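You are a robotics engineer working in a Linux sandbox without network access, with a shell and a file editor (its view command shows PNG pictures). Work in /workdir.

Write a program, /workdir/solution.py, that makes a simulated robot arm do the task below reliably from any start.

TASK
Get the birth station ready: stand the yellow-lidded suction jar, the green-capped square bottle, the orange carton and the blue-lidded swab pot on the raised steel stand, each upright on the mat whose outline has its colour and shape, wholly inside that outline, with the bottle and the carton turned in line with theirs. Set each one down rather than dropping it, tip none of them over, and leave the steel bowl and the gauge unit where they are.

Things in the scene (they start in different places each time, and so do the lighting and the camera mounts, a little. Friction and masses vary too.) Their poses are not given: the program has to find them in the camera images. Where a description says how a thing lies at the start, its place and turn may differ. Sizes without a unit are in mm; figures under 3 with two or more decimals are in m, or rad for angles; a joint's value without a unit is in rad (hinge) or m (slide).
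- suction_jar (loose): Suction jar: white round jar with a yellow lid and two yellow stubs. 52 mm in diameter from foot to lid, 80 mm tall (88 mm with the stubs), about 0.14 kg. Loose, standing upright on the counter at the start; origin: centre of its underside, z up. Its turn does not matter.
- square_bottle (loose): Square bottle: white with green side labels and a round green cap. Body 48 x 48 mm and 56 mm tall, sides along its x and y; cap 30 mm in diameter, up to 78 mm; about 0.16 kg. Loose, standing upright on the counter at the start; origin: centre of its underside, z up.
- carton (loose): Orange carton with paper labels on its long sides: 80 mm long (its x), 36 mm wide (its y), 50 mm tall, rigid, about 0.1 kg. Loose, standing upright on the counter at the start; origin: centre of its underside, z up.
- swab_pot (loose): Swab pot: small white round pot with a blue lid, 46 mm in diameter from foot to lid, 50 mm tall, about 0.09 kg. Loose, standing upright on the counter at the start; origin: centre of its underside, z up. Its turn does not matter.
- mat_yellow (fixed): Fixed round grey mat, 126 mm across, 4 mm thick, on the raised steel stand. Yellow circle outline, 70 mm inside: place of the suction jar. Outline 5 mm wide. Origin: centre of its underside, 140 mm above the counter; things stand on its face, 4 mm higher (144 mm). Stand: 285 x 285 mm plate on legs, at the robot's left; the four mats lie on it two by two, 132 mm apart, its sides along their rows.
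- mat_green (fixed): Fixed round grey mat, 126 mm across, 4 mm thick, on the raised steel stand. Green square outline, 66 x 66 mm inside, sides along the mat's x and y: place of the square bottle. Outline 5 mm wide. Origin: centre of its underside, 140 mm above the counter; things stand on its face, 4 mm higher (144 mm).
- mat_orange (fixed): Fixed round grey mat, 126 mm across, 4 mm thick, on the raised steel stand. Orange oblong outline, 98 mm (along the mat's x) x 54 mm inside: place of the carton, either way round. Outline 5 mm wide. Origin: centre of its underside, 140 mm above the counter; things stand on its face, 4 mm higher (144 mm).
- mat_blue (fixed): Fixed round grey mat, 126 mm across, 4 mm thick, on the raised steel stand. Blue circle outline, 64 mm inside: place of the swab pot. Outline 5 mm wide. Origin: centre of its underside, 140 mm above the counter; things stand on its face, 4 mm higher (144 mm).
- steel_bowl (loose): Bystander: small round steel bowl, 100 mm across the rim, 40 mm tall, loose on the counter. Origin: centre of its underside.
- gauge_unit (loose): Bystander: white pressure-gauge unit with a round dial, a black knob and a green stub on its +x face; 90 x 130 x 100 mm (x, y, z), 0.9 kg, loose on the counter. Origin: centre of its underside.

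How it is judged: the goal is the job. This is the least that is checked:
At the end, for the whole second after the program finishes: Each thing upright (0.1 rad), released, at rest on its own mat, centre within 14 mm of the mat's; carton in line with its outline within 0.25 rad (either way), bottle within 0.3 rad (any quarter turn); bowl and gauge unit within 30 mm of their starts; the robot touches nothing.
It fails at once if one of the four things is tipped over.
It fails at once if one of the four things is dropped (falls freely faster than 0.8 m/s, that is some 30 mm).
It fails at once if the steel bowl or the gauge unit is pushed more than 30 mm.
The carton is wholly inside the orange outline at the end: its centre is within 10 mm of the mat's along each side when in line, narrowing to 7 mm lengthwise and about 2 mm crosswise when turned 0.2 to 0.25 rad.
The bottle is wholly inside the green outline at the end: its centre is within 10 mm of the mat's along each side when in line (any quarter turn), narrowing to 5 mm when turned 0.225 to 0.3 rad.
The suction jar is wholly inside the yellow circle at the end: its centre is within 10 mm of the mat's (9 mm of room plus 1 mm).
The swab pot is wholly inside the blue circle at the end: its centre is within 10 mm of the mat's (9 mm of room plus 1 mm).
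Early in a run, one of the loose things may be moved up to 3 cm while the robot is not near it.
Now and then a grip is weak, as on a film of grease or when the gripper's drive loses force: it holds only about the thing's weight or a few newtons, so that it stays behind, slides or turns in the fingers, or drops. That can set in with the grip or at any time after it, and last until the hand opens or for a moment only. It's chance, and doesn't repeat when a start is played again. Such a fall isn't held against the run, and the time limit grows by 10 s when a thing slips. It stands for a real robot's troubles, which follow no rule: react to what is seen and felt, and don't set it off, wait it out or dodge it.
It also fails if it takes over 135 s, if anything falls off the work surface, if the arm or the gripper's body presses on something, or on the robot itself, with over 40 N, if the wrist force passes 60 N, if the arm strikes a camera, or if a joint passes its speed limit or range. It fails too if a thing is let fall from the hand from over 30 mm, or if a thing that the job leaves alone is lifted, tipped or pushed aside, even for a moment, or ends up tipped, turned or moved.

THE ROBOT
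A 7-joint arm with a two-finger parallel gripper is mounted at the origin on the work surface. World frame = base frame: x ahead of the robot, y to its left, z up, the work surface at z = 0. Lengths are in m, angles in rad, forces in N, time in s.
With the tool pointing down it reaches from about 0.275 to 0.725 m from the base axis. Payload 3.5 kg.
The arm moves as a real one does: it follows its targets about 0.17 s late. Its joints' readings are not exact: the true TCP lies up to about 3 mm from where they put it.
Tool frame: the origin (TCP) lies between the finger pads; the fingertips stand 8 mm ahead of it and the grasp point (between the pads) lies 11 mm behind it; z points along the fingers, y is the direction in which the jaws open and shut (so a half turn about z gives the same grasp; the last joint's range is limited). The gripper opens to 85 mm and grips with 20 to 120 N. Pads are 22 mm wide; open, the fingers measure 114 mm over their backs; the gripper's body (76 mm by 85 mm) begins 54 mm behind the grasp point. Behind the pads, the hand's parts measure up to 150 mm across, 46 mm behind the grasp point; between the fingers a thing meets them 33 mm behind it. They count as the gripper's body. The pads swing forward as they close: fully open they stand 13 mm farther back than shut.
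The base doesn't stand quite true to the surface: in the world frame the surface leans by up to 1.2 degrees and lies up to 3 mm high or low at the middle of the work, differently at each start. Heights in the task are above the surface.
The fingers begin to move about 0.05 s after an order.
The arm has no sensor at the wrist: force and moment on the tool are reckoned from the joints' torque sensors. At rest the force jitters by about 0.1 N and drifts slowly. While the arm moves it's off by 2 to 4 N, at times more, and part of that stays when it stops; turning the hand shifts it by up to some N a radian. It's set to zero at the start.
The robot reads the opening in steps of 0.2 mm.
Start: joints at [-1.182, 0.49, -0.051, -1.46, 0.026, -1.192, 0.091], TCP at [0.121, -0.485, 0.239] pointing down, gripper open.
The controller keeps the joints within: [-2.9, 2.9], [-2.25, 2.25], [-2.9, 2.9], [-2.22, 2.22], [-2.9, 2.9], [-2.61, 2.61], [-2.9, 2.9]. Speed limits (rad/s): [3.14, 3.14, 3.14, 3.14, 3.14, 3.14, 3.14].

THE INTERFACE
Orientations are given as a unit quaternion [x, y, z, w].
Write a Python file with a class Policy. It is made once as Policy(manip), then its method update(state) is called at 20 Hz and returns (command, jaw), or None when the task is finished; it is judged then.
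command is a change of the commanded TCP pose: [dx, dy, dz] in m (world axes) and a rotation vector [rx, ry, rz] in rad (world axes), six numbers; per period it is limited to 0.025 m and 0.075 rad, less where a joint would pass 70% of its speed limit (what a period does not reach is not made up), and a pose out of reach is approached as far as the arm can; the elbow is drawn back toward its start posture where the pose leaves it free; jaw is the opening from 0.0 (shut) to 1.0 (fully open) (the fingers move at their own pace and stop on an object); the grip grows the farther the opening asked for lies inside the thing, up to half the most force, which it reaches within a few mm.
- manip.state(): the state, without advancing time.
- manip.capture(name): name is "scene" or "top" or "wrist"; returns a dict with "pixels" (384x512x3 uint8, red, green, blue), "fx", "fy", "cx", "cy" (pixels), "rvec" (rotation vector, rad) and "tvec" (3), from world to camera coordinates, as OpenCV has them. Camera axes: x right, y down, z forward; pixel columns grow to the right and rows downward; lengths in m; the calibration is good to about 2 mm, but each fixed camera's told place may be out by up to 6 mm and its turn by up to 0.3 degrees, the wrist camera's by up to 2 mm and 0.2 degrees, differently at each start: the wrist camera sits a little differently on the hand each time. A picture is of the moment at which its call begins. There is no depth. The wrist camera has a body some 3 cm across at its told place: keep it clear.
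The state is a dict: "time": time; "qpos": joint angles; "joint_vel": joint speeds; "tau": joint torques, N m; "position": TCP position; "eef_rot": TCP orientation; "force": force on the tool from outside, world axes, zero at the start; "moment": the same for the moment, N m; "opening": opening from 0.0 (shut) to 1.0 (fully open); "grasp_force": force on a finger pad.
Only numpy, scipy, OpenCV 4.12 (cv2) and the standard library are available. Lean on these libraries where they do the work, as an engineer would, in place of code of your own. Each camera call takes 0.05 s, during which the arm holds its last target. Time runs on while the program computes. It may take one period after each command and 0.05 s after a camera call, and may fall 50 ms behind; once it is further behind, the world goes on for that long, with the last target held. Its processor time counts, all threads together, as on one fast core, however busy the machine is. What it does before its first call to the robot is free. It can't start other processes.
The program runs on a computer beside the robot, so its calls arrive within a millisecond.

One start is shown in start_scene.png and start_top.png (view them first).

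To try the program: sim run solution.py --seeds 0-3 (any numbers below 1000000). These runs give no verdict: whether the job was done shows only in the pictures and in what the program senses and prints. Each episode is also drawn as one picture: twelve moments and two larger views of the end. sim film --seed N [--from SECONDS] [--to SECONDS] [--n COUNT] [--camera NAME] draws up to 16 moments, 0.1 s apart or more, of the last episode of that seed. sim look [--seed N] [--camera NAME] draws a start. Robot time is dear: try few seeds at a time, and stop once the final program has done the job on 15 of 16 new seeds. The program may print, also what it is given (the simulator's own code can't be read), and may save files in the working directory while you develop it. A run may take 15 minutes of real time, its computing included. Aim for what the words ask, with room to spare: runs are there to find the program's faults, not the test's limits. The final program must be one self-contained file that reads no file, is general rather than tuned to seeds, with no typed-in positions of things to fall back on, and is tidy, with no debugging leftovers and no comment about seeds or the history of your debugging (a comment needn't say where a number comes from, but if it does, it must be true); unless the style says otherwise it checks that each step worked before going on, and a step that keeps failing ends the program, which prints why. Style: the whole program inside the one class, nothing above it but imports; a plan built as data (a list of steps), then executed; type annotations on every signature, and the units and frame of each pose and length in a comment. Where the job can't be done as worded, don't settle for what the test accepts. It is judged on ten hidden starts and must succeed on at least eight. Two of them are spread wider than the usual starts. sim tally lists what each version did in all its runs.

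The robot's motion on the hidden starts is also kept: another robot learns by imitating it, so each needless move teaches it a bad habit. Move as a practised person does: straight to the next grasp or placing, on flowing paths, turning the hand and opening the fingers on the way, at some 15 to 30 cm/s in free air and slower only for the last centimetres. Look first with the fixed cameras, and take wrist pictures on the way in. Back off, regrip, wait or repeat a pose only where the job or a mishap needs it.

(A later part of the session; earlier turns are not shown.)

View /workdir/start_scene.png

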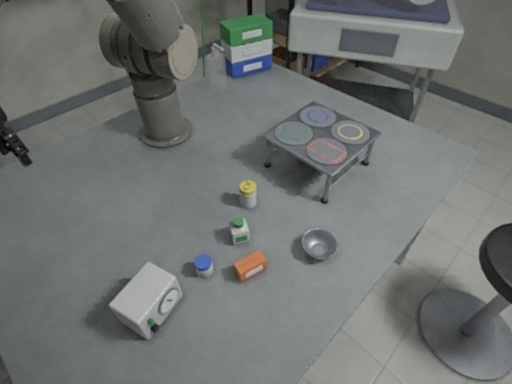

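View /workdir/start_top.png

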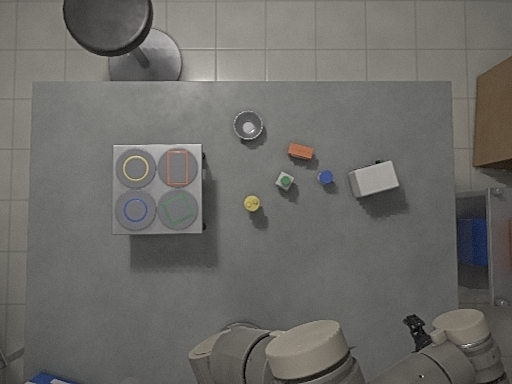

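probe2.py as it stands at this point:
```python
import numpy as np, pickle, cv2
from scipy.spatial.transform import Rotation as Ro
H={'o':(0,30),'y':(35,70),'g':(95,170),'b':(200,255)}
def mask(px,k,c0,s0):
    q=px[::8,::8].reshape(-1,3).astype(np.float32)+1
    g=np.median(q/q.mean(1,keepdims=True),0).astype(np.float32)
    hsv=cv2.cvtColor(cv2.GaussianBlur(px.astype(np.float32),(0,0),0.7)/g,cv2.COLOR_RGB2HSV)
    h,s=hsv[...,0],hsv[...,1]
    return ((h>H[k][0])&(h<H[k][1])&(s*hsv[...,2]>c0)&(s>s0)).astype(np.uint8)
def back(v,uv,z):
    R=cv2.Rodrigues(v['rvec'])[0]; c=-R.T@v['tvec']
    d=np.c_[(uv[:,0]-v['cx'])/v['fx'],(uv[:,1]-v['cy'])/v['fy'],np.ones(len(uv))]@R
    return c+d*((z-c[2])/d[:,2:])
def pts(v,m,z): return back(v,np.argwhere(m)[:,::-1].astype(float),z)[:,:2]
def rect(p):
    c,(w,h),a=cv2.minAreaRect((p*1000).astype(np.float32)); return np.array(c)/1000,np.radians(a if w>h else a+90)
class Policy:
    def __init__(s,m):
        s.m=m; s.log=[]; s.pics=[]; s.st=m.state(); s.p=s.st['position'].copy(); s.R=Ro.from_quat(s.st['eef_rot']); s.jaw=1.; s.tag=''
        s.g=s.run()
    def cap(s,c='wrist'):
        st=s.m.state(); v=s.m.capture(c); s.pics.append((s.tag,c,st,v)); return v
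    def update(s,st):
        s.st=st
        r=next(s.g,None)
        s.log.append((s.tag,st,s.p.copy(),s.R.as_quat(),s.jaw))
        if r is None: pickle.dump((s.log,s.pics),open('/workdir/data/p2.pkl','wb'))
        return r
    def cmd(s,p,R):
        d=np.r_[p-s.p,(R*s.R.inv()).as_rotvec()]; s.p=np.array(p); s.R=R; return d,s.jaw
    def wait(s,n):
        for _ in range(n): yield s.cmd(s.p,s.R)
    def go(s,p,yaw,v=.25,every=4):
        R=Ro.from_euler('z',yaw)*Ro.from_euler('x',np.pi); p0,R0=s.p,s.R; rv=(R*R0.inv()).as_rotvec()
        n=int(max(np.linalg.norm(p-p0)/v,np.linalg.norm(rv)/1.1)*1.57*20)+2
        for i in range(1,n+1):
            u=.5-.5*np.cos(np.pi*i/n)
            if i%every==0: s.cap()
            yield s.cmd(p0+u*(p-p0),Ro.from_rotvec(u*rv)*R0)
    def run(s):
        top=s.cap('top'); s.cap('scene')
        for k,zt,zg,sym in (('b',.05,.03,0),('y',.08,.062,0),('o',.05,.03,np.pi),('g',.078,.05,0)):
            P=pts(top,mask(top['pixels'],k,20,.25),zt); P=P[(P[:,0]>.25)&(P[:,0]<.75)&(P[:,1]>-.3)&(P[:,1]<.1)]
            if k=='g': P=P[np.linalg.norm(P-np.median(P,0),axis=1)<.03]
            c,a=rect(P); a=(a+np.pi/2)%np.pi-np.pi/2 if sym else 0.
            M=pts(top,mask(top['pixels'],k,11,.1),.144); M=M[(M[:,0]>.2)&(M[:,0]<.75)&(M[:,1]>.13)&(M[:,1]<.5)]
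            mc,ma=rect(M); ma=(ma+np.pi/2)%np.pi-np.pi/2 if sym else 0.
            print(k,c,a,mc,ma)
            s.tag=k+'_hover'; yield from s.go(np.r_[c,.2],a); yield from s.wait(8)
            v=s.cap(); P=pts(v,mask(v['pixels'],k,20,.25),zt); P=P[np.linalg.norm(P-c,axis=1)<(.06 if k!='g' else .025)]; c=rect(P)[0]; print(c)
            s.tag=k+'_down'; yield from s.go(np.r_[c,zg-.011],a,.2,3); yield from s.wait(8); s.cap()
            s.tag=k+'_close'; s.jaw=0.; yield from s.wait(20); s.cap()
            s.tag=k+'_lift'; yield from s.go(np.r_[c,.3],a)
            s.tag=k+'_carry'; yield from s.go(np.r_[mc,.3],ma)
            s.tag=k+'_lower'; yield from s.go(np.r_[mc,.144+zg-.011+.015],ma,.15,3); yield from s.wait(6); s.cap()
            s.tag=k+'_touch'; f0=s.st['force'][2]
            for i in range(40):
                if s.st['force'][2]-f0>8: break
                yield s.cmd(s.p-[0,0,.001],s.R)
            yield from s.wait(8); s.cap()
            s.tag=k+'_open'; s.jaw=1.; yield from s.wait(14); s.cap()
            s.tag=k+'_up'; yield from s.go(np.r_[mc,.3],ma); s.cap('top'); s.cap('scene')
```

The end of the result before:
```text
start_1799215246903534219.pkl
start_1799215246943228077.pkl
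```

```bash
cd /workdir; sed -i 's/P\[:,1\]>-.3)/P[:,1]>-.37)/; s/        if r is None: pickle.dump/        if r is None or (s.tag.endswith("_up") and len(s.log)%15==0): pickle.dump/' probe2.py; sim run probe2.py --seeds 0
cat > an.py <<'E'
import pickle,numpy as np,cv2
log,pics=pickle.load(open('data/p2.pkl','rb'))
np.set_printoptions(precision=2,suppress=True,linewidth=200)
for tag,st,p,q,j in log:
    if tag[0]=='b' and tag[2:] in('down','close','touch','open','lift'): print(tag,round(st['time'],2),(p*1000),(st['position']-p)*1000,st['force'],round(st['opening']*85,1),round(st['grasp_force'],1))
E
python3 an.py
```

```text
seed 0: stopped at 35.50 s: the program stopped with an error, or used up its computing time (35.5 s)
  peaks (forces smoothed over 0.04 s; joint_speed as a share of its limit): {'wrist_N': 44.95, 'joint_speed': 0.18}
  printed:
    Traceback (most recent call last):
      File "/workdir/probe2.py", line 27, in update
        if r is None or (s.tag.endswith("_up") and len(s.log)%15==0): pickle.dump((s.log,s.pics),open('/workdir/data/p2.pkl','wb'))
                                                                      ~~~~~~~~~~~^^^^^^^^^^^^^^^^^^^^^^^^^^^^^^^^^^^^^^^^^^^^^^^^^^
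    OSError: [Errno 27] File too large
    b [0.51169507 0.00587694] 0.0 [0.41563654 0.21686818] 0.0
    [0.50122668 0.00173294]
    y [ 0.55659143 -0.11282256] 0.0 [0.43500577 0.34958551] 0.0
    [ 0.54731055 -0.11591606]
seed 0 drawn, picture: /workdir/pics/film_14_0.png
1 run
Traceback (most recent call last):
  File "/workdir/an.py", line 2, in <module>
    log,pics=pickle.load(open('data/p2.pkl','rb'))
             ~~~~~~~~~~~^^^^^^^^^^^^^^^^^^^^^^^^^^
_pickle.UnpicklingError: pickle data was truncated
```

```bash
cd /workdir; ls -la data/p2.pkl; rm data/p2.pkl; mkdir -p data/p2; python3 - <<'E'
s=open('probe2.py').read()
s=s.replace("s.pics.append((s.tag,c,st,v))","s.pics.append(0); pickle.dump((s.tag,c,st,v),open(f'/workdir/data/p2/{len(s.pics):04d}.pkl','wb'))")
s=s.replace("(s.log,s.pics)","s.log")
s=s.replace("f0>8","f0>4").replace("[0,0,.001]","[0,0,.0006]").replace("range(40)","range(60)")
open('probe2.py','w').write(s)
E
sim run probe2.py --seeds 0; sed -i 's/log,pics=/log=/' an.py; python3 an.py
```

```text
-rw-r--r-- 1 agent agent 67108864 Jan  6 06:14 data/p2.pkl
seed 0: ran (78.2 s)
  peaks (forces smoothed over 0.04 s; joint_speed as a share of its limit): {'wrist_N': 46.91, 'joint_speed': 0.36}
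  printed:
    b [0.51169507 0.00587694] 0.0 [0.41563654 0.21686818] 0.0
    [0.50122668 0.00173294]
    y [ 0.55659143 -0.11282256] 0.0 [0.43500577 0.34958551] 0.0
    [ 0.54733698 -0.11633391]
    o [ 0.58725555 -0.30980237] 1.2195859659282444 [0.54753302 0.19770514] -0.6032890109499309
    [ 0.58172137 -0.31564404]
    g [ 0.65157117 -0.17964464] 0.0 [0.56691022 0.32973492] 0.0
    [ 0.65237946 -0.17046294]
seed 0 drawn, picture: /workdir/pics/film_15_0.png
1 run
b_down 5.5 [511.67   5.87 199.5 ] [-0.9  -1.26  4.66] [-8.9  -4.83 -0.36] 85.0 0.0
b_down 5.6 [511.58   5.83 198.02] [-0.8  -1.12  6.11] [-8.98 -4.83 -0.3 ] 85.0 0.0
b_down 5.65 [511.44   5.78 195.57] [-0.64 -1.08  8.53] [-8.97 -4.86 -0.23] 85.0 0.0
b_down 5.75 [511.24   5.7  192.18] [-1.1  -0.98 11.12] [-7.89 -4.39  0.3 ] 85.0 0.0
b_down 5.8 [510.99   5.6  187.88] [-0.73 -0.93 14.72] [-8.69 -3.62 -0.36] 85.0 0.0
b_down 5.85 [510.7    5.48 182.72] [ 0.48 -0.73 19.01] [-7.99 -2.82 -0.28] 85.0 0.0
b_down 5.95 [510.35   5.34 176.75] [ 1.54 -0.51 20.57] [-6.86 -3.93 -0.44] 85.0 0.0
b_down 6.0 [509.96   5.19 170.06] [ 1.08 -0.56 24.23] [-7.31 -2.21 -0.2 ] 85.0 0.0
b_down 6.05 [509.54   5.02 162.69] [ 1.19 -0.48 28.33] [-8.36 -2.63  0.49] 85.0 0.0
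b_down 6.15 [509.08   4.84 154.75] [ 0.84 -0.37 26.85] [-6.75 -2.32  0.27] 85.0 0.0
b_down 6.2 [508.59   4.65 146.31] [ 0.53 -0.43 30.78] [-6.57 -3.83  0.17] 85.0 0.0
b_down 6.25 [508.08   4.45 137.47] [ 1.2  -0.32 35.17] [-7.93 -3.14  0.43] 85.0 0.0
b_down 6.35 [507.55   4.24 128.32] [ 1.12 -0.2  31.89] [-6.87 -2.82  0.06] 85.0 0.0
b_down 6.4 [507.01   4.02 118.96] [ 0.72 -0.28 35.52] [-7.92 -3.86  0.42] 85.0 0.0
b_down 6.45 [506.46   3.8  109.5 ] [ 1.45 -0.18 39.45] [-7.92 -2.77  1.28] 85.0 0.0
b_down 6.55 [505.91   3.59 100.04] [ 1.25 -0.1  34.29] [-8.48 -3.05 -0.58] 85.0 0.0
b_down 6.6 [505.37   3.37  90.68] [ 0.8  -0.18 37.17] [-8.02 -4.01  0.49] 85.0 0.0
b_down 6.65 [504.84   3.16  81.53] [ 1.56 -0.08 40.19] [-7.14 -3.08  0.94] 85.0 0.0
b_down 6.75 [504.33   2.96  72.69] [ 1.24 -0.04 33.61] [-8.35 -2.83 -0.35] 85.0 0.0
b_down 6.8 [503.84   2.77  64.25] [ 0.69 -0.13 35.44] [-9.76 -2.75 -0.7 ] 85.0 0.0
b_down 6.85 [503.38   2.59  56.31] [ 1.37 -0.05 37.29] [-7.44 -2.46  0.12] 85.0 0.0
b_down 6.95 [502.96   2.42  48.94] [ 1.   -0.05 29.98] [-8.57 -4.04  0.03] 85.0 0.0
b_down 7.0 [502.57   2.27  42.25] [ 0.38 -0.16 30.59] [-8.86 -3.31 -1.45] 85.0 0.0
b_down 7.05 [502.23   2.13  36.28] [ 0.89 -0.17 31.18] [-8.36 -3.7   0.88] 85.0 0.0
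b_down 7.15 [501.93   2.01  31.12] [ 0.63 -0.25 24.06] [-7.86 -3.79  0.69] 85.0 0.0
b_down 7.2 [501.68   1.91  26.82] [-0.04 -0.38 23.38] [-7.19 -1.54 -0.73] 85.0 0.0
b_down 7.25 [501.48   1.83  23.43] [ 0.24 -0.44 22.57] [-6.85 -3.88 -1.52] 85.0 0.0
b_down 7.35 [501.34   1.78  20.98] [ 0.02 -0.56 16.19] [-7.5  -4.05 -0.4 ] 85.0 0.0
b_down 7.4 [501.26   1.74  19.5 ] [-0.5  -0.7  14.32] [-7.46 -3.94 -0.04] 85.0 0.0
b_down 7.45 [501.23   1.73  19.  ] [-0.47 -0.77 12.18] [-6.74 -4.78 -1.18] 85.0 0.0
b_down 7.55 [501.23   1.73  19.  ] [-0.61 -0.84  7.62] [-6.64 -1.99 -0.1 ] 85.0 0.0
b_down 7.6 [501.23   1.73  19.  ] [-0.83 -0.94  6.21] [-6.19 -2.36 -0.45] 85.0 0.0
b_down 7.65 [501.23   1.73  19.  ] [-0.95 -0.98  5.36] [-6.13 -2.36 -0.3 ] 85.0 0.0
b_down 7.7 [501.23   1.73  19.  ] [-1.25 -1.01  4.81] [-6.25 -1.98 -0.49] 85.0 0.0
b_down 7.75 [501.23   1.73  19.  ] [-1.61 -1.07  4.47] [-6.01 -1.98 -0.73] 85.0 0.0
b_down 7.8 [501.23   1.73  19.  ] [-2.06 -1.16  4.22] [-6.05 -1.74 -0.6 ] 85.0 0.0
b_down 7.85 [501.23   1.73  19.  ] [-2.33 -1.21  4.03] [-6.25 -2.29 -0.31] 85.0 0.0
b_down 7.9 [501.23   1.73  19.  ] [-1.99 -1.17  4.04] [-6.14 -2.1  -0.18] 85.0 0.0
b_close 7.95 [501.23   1.73  19.  ] [-1.5  -1.11  4.14] [-6.69 -2.5  -0.57] 85.0 0.0
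b_close 8.05 [501.23   1.73  19.  ] [-0.92 -1.02  4.18] [-6.59 -2.41 -0.32] 85.0 0.0
b_close 8.1 [501.23   1.73  19.  ] [-0.81 -1.03  4.15] [-6.53 -2.28 -0.27] 79.5 0.0
b_close 8.15 [501.23   1.73  19.  ] [-0.74 -1.01  4.12] [-6.74 -2.42 -0.26] 72.8 0.0
b_close 8.2 [501.23   1.73  19.  ] [-0.64 -0.98  4.11] [-6.79 -2.62 -0.18] 66.0 0.0
b_close 8.25 [501.23   1.73  19.  ] [-0.61 -0.98  4.12] [-7.08 -2.76  0.05] 58.7 0.0
b_close 8.3 [501.23   1.73  19.  ] [-0.73 -1.02  4.12] [-7.21 -2.66  0.17] 51.3 0.0
b_close 8.35 [501.23   1.73  19.  ] [-0.66 -1.02  4.37] [-12.22  -1.09  15.22] 44.7 58.7
b_close 8.4 [501.23   1.73  19.  ] [-0.17 -1.02  4.59] [-7.03 -3.05 -0.89] 44.7 61.1
b_close 8.45 [501.23   1.73  19.  ] [-0.17 -1.03  4.5 ] [-6.55 -2.76 -0.28] 44.7 61.2
b_close 8.5 [501.23   1.73  19.  ] [-0.31 -1.07  4.47] [-7.13 -3.43  4.04] 44.7 61.5
b_close 8.55 [501.23   1.73  19.  ] [-0.4  -1.05  4.39] [-6.76 -2.93  3.38] 44.7 61.8
b_close 8.6 [501.23   1.73  19.  ] [-0.43 -1.07  4.35] [-6.39 -3.21 -0.55] 44.9 46.5
b_close 8.65 [501.23   1.73  19.  ] [-0.96 -1.05  4.02] [-7.56 -3.51  0.79] 45.6 9.6
b_close 8.7 [501.23   1.73  19.  ] [-1.18 -1.05  3.89] [-7.66 -3.17  0.48] 45.6 6.6
b_close 8.75 [501.23   1.73  19.  ] [-1.19 -1.04  3.88] [-7.53 -3.19  0.29] 45.6 6.1
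b_close 8.8 [501.23   1.73  19.  ] [-1.18 -1.03  3.89] [-7.57 -3.14 -0.15] 45.6 6.0
b_close 8.85 [501.23   1.73  19.  ] [-1.18 -1.03  3.9 ] [-7.66 -3.1  -0.39] 45.6 6.0
b_close 8.9 [501.23   1.73  19.  ] [-1.17 -1.02  3.92] [-7.76 -3.1  -0.63] 45.6 6.0
b_close 8.95 [501.23   1.73  19.  ] [-1.14 -1.02  3.95] [-8.   -3.24 -0.49] 45.6 6.0
b_lift 9.0 [501.23   1.73  19.51] [-1.1  -1.02  3.48] [-8.01 -3.35 -0.37] 45.6 6.0
b_lift 9.1 [501.23   1.73  21.02] [-1.04 -1.02  2.01] [-8.34 -3.46 -0.62] 45.6 6.0
b_lift 9.15 [501.23   1.73  23.53] [-1.03 -1.02 -0.46] [-8.12 -3.35 -0.66] 45.6 5.9
b_lift 9.2 [501.23   1.73  27.03] [-1.12 -1.02 -3.76] [-7.9  -3.65 -0.32] 45.6 5.9
b_lift 9.3 [501.23   1.73  31.47] [-2.04 -1.12 -7.45] [-7.65 -3.48 -0.54] 45.6 5.8
b_lift 9.35 [501.23   1.73  36.84] [ -2.14  -1.16 -11.61] [-6.28 -2.89 -1.63] 45.6 5.6
b_lift 9.4 [501.23   1.73  43.09] [ -2.21  -1.15 -15.79] [-8.01 -3.44 -2.82] 45.6 5.3
b_lift 9.45 [501.23   1.73  50.19] [ -2.19  -1.17 -19.62] [-8.41 -3.42 -2.51] 45.6 4.8
b_lift 9.55 [501.23   1.73  58.07] [ -1.2   -1.22 -17.98] [-8.77 -3.42 -1.74] 45.6 5.3
b_lift 9.6 [501.23   1.73  66.68] [ -0.51  -1.2  -22.17] [-7.94 -4.33 -1.44] 45.4 5.9
b_lift 9.65 [501.23   1.73  75.95] [ -1.    -1.16 -27.13] [-8.37 -5.11 -2.35] 45.4 6.0
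b_lift 9.7 [501.23   1.73  85.83] [ -1.55  -1.13 -31.34] [-7.35 -4.27 -3.53] 45.2 6.0
b_lift 9.8 [501.23   1.73  96.25] [ -0.81  -1.11 -26.97] [-7.06 -3.29 -0.07] 35.2 0.0
b_lift 9.85 [501.23   1.73 107.11] [ -0.05  -1.15 -31.31] [-6.45 -3.03 -0.27] 27.2 0.0
b_lift 9.9 [501.23   1.73 118.36] [ -0.83  -1.16 -36.42] [-8.19 -3.67 -1.16] 19.2 0.0
b_lift 9.95 [501.23   1.73 129.9 ] [ -1.49  -1.15 -40.15] [-7.85 -4.22 -2.34] 11.2 0.0
b_lift 10.05 [501.23   1.73 141.65] [ -0.79  -1.03 -33.  ] [-8.03 -1.37 -0.09] 0.2 0.0
b_lift 10.1 [501.23   1.73 153.54] [ -0.11  -0.89 -36.78] [-6.23 -2.4   1.11] 0.0 0.0
b_lift 10.15 [501.23   1.73 165.46] [ -1.03  -0.74 -41.27] [-6.58 -2.91 -1.65] 0.0 0.0
b_lift 10.2 [501.23   1.73 177.35] [ -1.78  -0.58 -44.06] [-9.09 -3.93 -3.67] 0.0 0.0
b_lift 10.3 [501.23   1.73 189.1 ] [ -0.97  -0.38 -34.71] [-7.06 -3.02  0.25] 0.0 0.0
b_lift 10.35 [501.23   1.73 200.64] [ -0.28  -0.43 -37.42] [-8.03 -4.08 -0.67] 0.0 0.0
b_lift 10.4 [501.23   1.73 211.89] [ -1.19  -0.46 -40.78] [-7.   -2.08 -2.41] 0.0 0.0
b_lift 10.45 [501.23   1.73 222.75] [ -2.01  -0.64 -42.24] [-8.09 -1.76 -2.73] 0.0 0.0
b_lift 10.55 [501.23   1.73 233.17] [ -1.32  -0.96 -31.52] [-8.16 -3.03  0.37] 0.0 0.0
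b_lift 10.6 [501.23   1.73 243.05] [ -0.77  -0.89 -32.87] [-7.1  -3.78 -0.43] 0.0 0.0
b_lift 10.65 [501.23   1.73 252.32] [ -1.54  -0.67 -34.79] [-7.08 -3.9  -1.87] 0.0 0.0
b_lift 10.7 [501.23   1.73 260.93] [ -2.22  -0.61 -34.94] [-7.68 -2.7  -0.72] 0.0 0.0
b_lift 10.8 [501.23   1.73 268.81] [ -1.52  -0.6  -24.45] [-7.38 -3.38 -0.47] 0.0 0.0
b_lift 10.85 [501.23   1.73 275.91] [ -1.1   -0.59 -24.35] [-7.81 -2.39 -0.33] 0.0 0.0
b_lift 10.9 [501.23   1.73 282.16] [ -1.69  -0.58 -24.53] [-7.06 -2.94 -2.9 ] 0.0 0.0
b_lift 10.95 [501.23   1.73 287.53] [ -2.25  -0.62 -23.24] [-6.88 -3.19 -2.98] 0.0 0.0
b_lift 11.05 [501.23   1.73 291.97] [ -1.75  -0.62 -14.  ] [-7.53 -3.52 -0.78] 0.0 0.0
b_lift 11.1 [501.23   1.73 295.47] [ -1.33  -0.68 -12.43] [-8.55 -4.38 -1.88] 0.0 0.0
b_lift 11.15 [501.23   1.73 297.98] [ -1.49  -0.71 -11.11] [-8.54 -3.58 -2.26] 0.0 0.0
b_lift 11.2 [501.23   1.73 299.49] [-1.74 -0.71 -8.91] [-8.58 -3.   -2.89] 0.0 0.0
b_lift 11.3 [501.23   1.73 300.  ] [-1.15 -0.79 -2.41] [-9.2  -3.25 -1.4 ] 0.0 0.0
b_touch 15.35 [415.64 216.87 177.4 ] [-1.04 -1.15  4.92] [-8.44 -4.17  0.74] 0.0 0.0
b_touch 15.45 [415.64 216.87 176.8 ] [-1.35 -1.36  5.21] [-8.54 -3.94  0.35] 0.0 0.0
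b_touch 15.5 [415.64 216.87 176.2 ] [-1.42 -1.42  5.66] [-8.95 -4.23  0.51] 0.0 0.0
b_touch 15.55 [415.64 216.87 175.6 ] [-1.38 -1.38  6.04] [-8.87 -4.6   0.1 ] 0.0 0.0
b_touch 15.6 [415.64 216.87 175.  ] [-1.31 -1.3   6.26] [-8.18 -4.51  0.25] 0.0 0.0
b_touch 15.65 [415.64 216.87 174.4 ] [-1.2  -1.23  6.41] [-7.1  -4.03 -0.2 ] 0.0 0.0
b_touch 15.7 [415.64 216.87 173.8 ] [-1.08 -1.15  6.51] [-6.83 -3.15  0.41] 0.0 0.0
b_touch 15.75 [415.64 216.87 173.2 ] [-0.94 -1.06  6.6 ] [-6.67 -3.35  0.17] 0.0 0.0
b_touch 15.8 [415.64 216.87 172.6 ] [-0.78 -0.95  6.7 ] [-7.3  -2.91 -0.56] 0.0 0.0
b_touch 15.85 [415.64 216.87 172.  ] [-0.61 -0.83  6.81] [-8.44 -3.34  0.04] 0.0 0.0
b_touch 15.9 [415.64 216.87 171.4 ] [-0.44 -0.71  6.93] [-8.36 -2.62 -0.05] 0.0 0.0
b_touch 15.95 [415.64 216.87 170.8 ] [-0.26 -0.59  7.04] [-8.18 -2.08 -0.03] 0.0 0.0
b_touch 16.0 [415.64 216.87 170.2 ] [-0.28 -0.6   7.05] [-8.19 -2.14  0.24] 0.0 0.0
b_touch 16.05 [415.64 216.87 169.6 ] [-0.48 -0.73  6.92] [-8.17 -2.6   0.24] 0.0 0.0
b_touch 16.1 [415.64 216.87 169.  ] [-0.65 -0.86  6.82] [-7.94 -2.21  0.02] 0.0 0.0
b_touch 16.15 [415.64 216.87 168.4 ] [-0.73 -0.92  6.77] [-8.25 -2.55 -0.27] 0.0 0.0
b_touch 16.2 [415.64 216.87 167.8 ] [-0.77 -0.94  6.74] [-7.75 -2.99  0.02] 0.0 0.0
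b_touch 16.25 [415.64 216.87 167.2 ] [-0.78 -0.95  6.74] [-8.03 -2.99  1.11] 0.0 0.0
b_touch 16.3 [415.64 216.87 166.6 ] [-0.8  -0.96  6.73] [-8.24 -3.02  0.53] 0.0 0.0
b_touch 16.35 [415.64 216.87 166.  ] [-0.83 -0.98  6.72] [-9.51 -3.34  1.34] 0.0 0.0
b_touch 16.4 [415.64 216.87 165.4 ] [-0.84 -0.99  6.71] [-9.13 -3.31  0.46] 0.0 0.0
b_touch 16.45 [415.64 216.87 164.8 ] [-0.86 -1.    6.7 ] [-7.84 -2.99  0.21] 0.0 0.0
b_touch 16.5 [415.64 216.87 164.2 ] [-0.87 -1.01  6.69] [-7.31 -2.63 -0.12] 0.0 0.0
b_touch 16.55 [415.64 216.87 163.6 ] [-0.88 -1.02  6.69] [-7.12 -2.43  0.06] 0.0 0.0
b_touch 16.6 [415.64 216.87 163.  ] [-0.88 -1.02  6.68] [-7.36 -2.42  0.09] 0.0 0.0
b_touch 16.65 [415.64 216.87 162.4 ] [-0.89 -1.03  6.68] [-7.87 -2.1  -0.32] 0.0 0.0
b_touch 16.7 [415.64 216.87 161.8 ] [-0.89 -1.03  6.68] [-8.48 -2.22 -0.22] 0.0 0.0
b_touch 16.75 [415.64 216.87 161.2 ] [-0.9  -1.03  6.68] [-8.33 -2.23 -0.48] 0.0 0.0
b_touch 16.8 [415.64 216.87 160.6 ] [-0.9  -1.03  6.67] [-7.78 -2.72 -1.2 ] 0.0 0.0
b_touch 16.85 [415.64 216.87 160.  ] [-0.9  -1.03  6.67] [-7.81 -2.57 -0.17] 0.0 0.0
b_touch 16.9 [415.64 216.87 159.4 ] [-0.9  -1.03  6.67] [-6.81 -3.56 -0.05] 0.0 0.0
b_touch 16.95 [415.64 216.87 158.8 ] [-0.9  -1.03  6.67] [-7.38 -4.27 -0.78] 0.0 0.0
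b_touch 17.0 [415.64 216.87 158.2 ] [-0.9  -1.04  6.67] [-7.19 -4.42 -0.16] 0.0 0.0
b_touch 17.05 [415.64 216.87 157.6 ] [-0.91 -1.04  6.67] [-7.29 -3.46  0.9 ] 0.0 0.0
b_touch 17.1 [415.64 216.87 157.  ] [-0.91 -1.04  6.67] [-7.14 -3.31  0.8 ] 0.0 0.0
b_touch 17.15 [415.64 216.87 156.4 ] [-0.91 -1.04  6.67] [-7.81 -3.39  0.79] 0.0 0.0
b_touch 17.2 [415.64 216.87 155.8 ] [-0.9  -1.04  6.67] [-7.73 -3.28  0.14] 0.0 0.0
b_touch 17.25 [415.64 216.87 155.2 ] [-0.91 -1.04  6.67] [-8.14 -3.7   0.13] 0.0 0.0
b_touch 17.3 [415.64 216.87 154.6 ] [-0.91 -1.04  6.67] [-7.52 -3.67 -0.05] 0.0 0.0
b_touch 17.35 [415.64 216.87 154.  ] [-0.91 -1.04  6.67] [-7.54 -4.17  0.14] 0.0 0.0
b_touch 17.4 [415.64 216.87 153.4 ] [-0.91 -1.04  6.67] [-7.7  -4.67 -0.18] 0.0 0.0
b_touch 17.45 [415.64 216.87 152.8 ] [-0.91 -1.04  6.67] [-8.37 -5.49 -0.27] 0.0 0.0
b_touch 17.5 [415.64 216.87 152.2 ] [-0.91 -1.04  6.67] [-8.29 -6.05 -0.8 ] 0.0 0.0
b_touch 17.55 [415.64 216.87 152.2 ] [-0.88 -1.02  6.48] [-11.76  -5.94  10.34] 0.0 5.9
b_touch 17.6 [415.64 216.87 152.2 ] [-0.86 -1.01  6.44] [-14.98  -5.87  19.77] 0.0 10.8
b_touch 17.65 [415.64 216.87 152.2 ] [-0.85 -1.01  6.42] [-16.49  -6.11  22.41] 0.0 12.1
b_touch 17.7 [415.64 216.87 152.2 ] [-0.84 -1.01  6.4 ] [-18.19  -5.97  27.57] 0.0 14.7
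b_touch 17.75 [415.64 216.87 152.2 ] [-0.84 -1.01  6.39] [-18.76  -5.91  29.27] 0.0 15.5
b_touch 17.8 [415.64 216.87 152.2 ] [-0.84 -1.01  6.39] [-19.04  -5.66  30.5 ] 0.0 16.1
b_touch 17.85 [415.64 216.87 152.2 ] [-0.84 -1.02  6.38] [-19.15  -5.56  31.38] 0.0 16.6
b_touch 17.9 [415.64 216.87 152.2 ] [-0.84 -1.02  6.38] [-19.01  -5.44  32.  ] 0.0 16.9
b_open 17.95 [415.64 216.87 152.2 ] [-0.85 -1.02  6.38] [-18.83  -5.34  32.68] 0.0 17.2
b_open 18.05 [415.64 216.87 152.2 ] [-0.85 -1.02  6.37] [-18.37  -5.04  33.74] 0.0 17.6
b_open 18.1 [415.64 216.87 152.2 ] [-0.73 -2.72  6.47] [-15.78 -17.01  37.94] 5.5 19.5
b_open 18.15 [415.64 216.87 152.2 ] [-0.67 -6.07  6.52] [-16.16 -26.57  36.43] 12.9 18.9
b_open 18.2 [415.64 216.87 152.2 ] [-0.73 -9.54  6.43] [-14.47 -38.48  33.03] 20.3 17.3
b_open 18.25 [415.64 216.87 152.2 ] [ -0.3 -10.2   6.2] [-11.1  -29.58  23.07] 27.9 12.2
b_open 18.3 [415.64 216.87 152.2 ] [-0.1  -7.05  5.69] [ -5.64 -16.24  13.49] 35.5 6.9
b_open 18.35 [415.64 216.87 152.2 ] [-0.49 -4.8   4.9 ] [-7.84 -8.55  2.43] 43.0 1.7
b_open 18.4 [415.64 216.87 152.2 ] [-1.   -3.27  4.03] [-7.13 -4.79 -0.36] 50.4 0.0
b_open 18.45 [415.64 216.87 152.2 ] [-1.54 -2.56  3.7 ] [-7.93 -4.88  0.64] 57.8 0.0
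b_open 18.5 [415.64 216.87 152.2 ] [-1.44 -2.42  3.7 ] [-7.01 -4.88  1.09] 65.0 0.0
b_open 18.55 [415.64 216.87 152.2 ] [-1.65 -2.45  3.56] [-7.26 -4.82  1.  ] 71.9 0.0
b_open 18.6 [415.64 216.87 152.2 ] [-1.58 -2.15  3.6 ] [-7.08 -4.98  0.59] 78.5 0.0
b_open 18.65 [415.64 216.87 152.2 ] [-1.4  -1.72  3.74] [-7.71 -4.11  0.35] 84.4 0.0
```

View /workdir/pics/film_15_0.png

```bash
cd /workdir; cat > sheet.py <<'E'
import pickle,glob,cv2,numpy as np
P=[pickle.load(open(f,'rb')) for f in sorted(glob.glob('data/p2/*.pkl'))]
rows=[]
for k in 'byog':
    def pick(t,fr):
        L=[i for i,p in enumerate(P) if p[0]==k+'_'+t and p[1]=='wrist']; i=L[min(int(fr*len(L)),len(L)-1)]
        m=P[i][3]['pixels'][...,::-1].copy(); cv2.putText(m,f'{i} {P[i][0]}',(2,14),0,.5,(0,0,255)); return m
    rows.append(np.hstack([pick('down',.5),pick('lift',.9),pick('carry',.7),pick('lower',.5)]))
cv2.imwrite('z.png',np.vstack(rows))
E
python3 sheet.py
```

View /workdir/z.png

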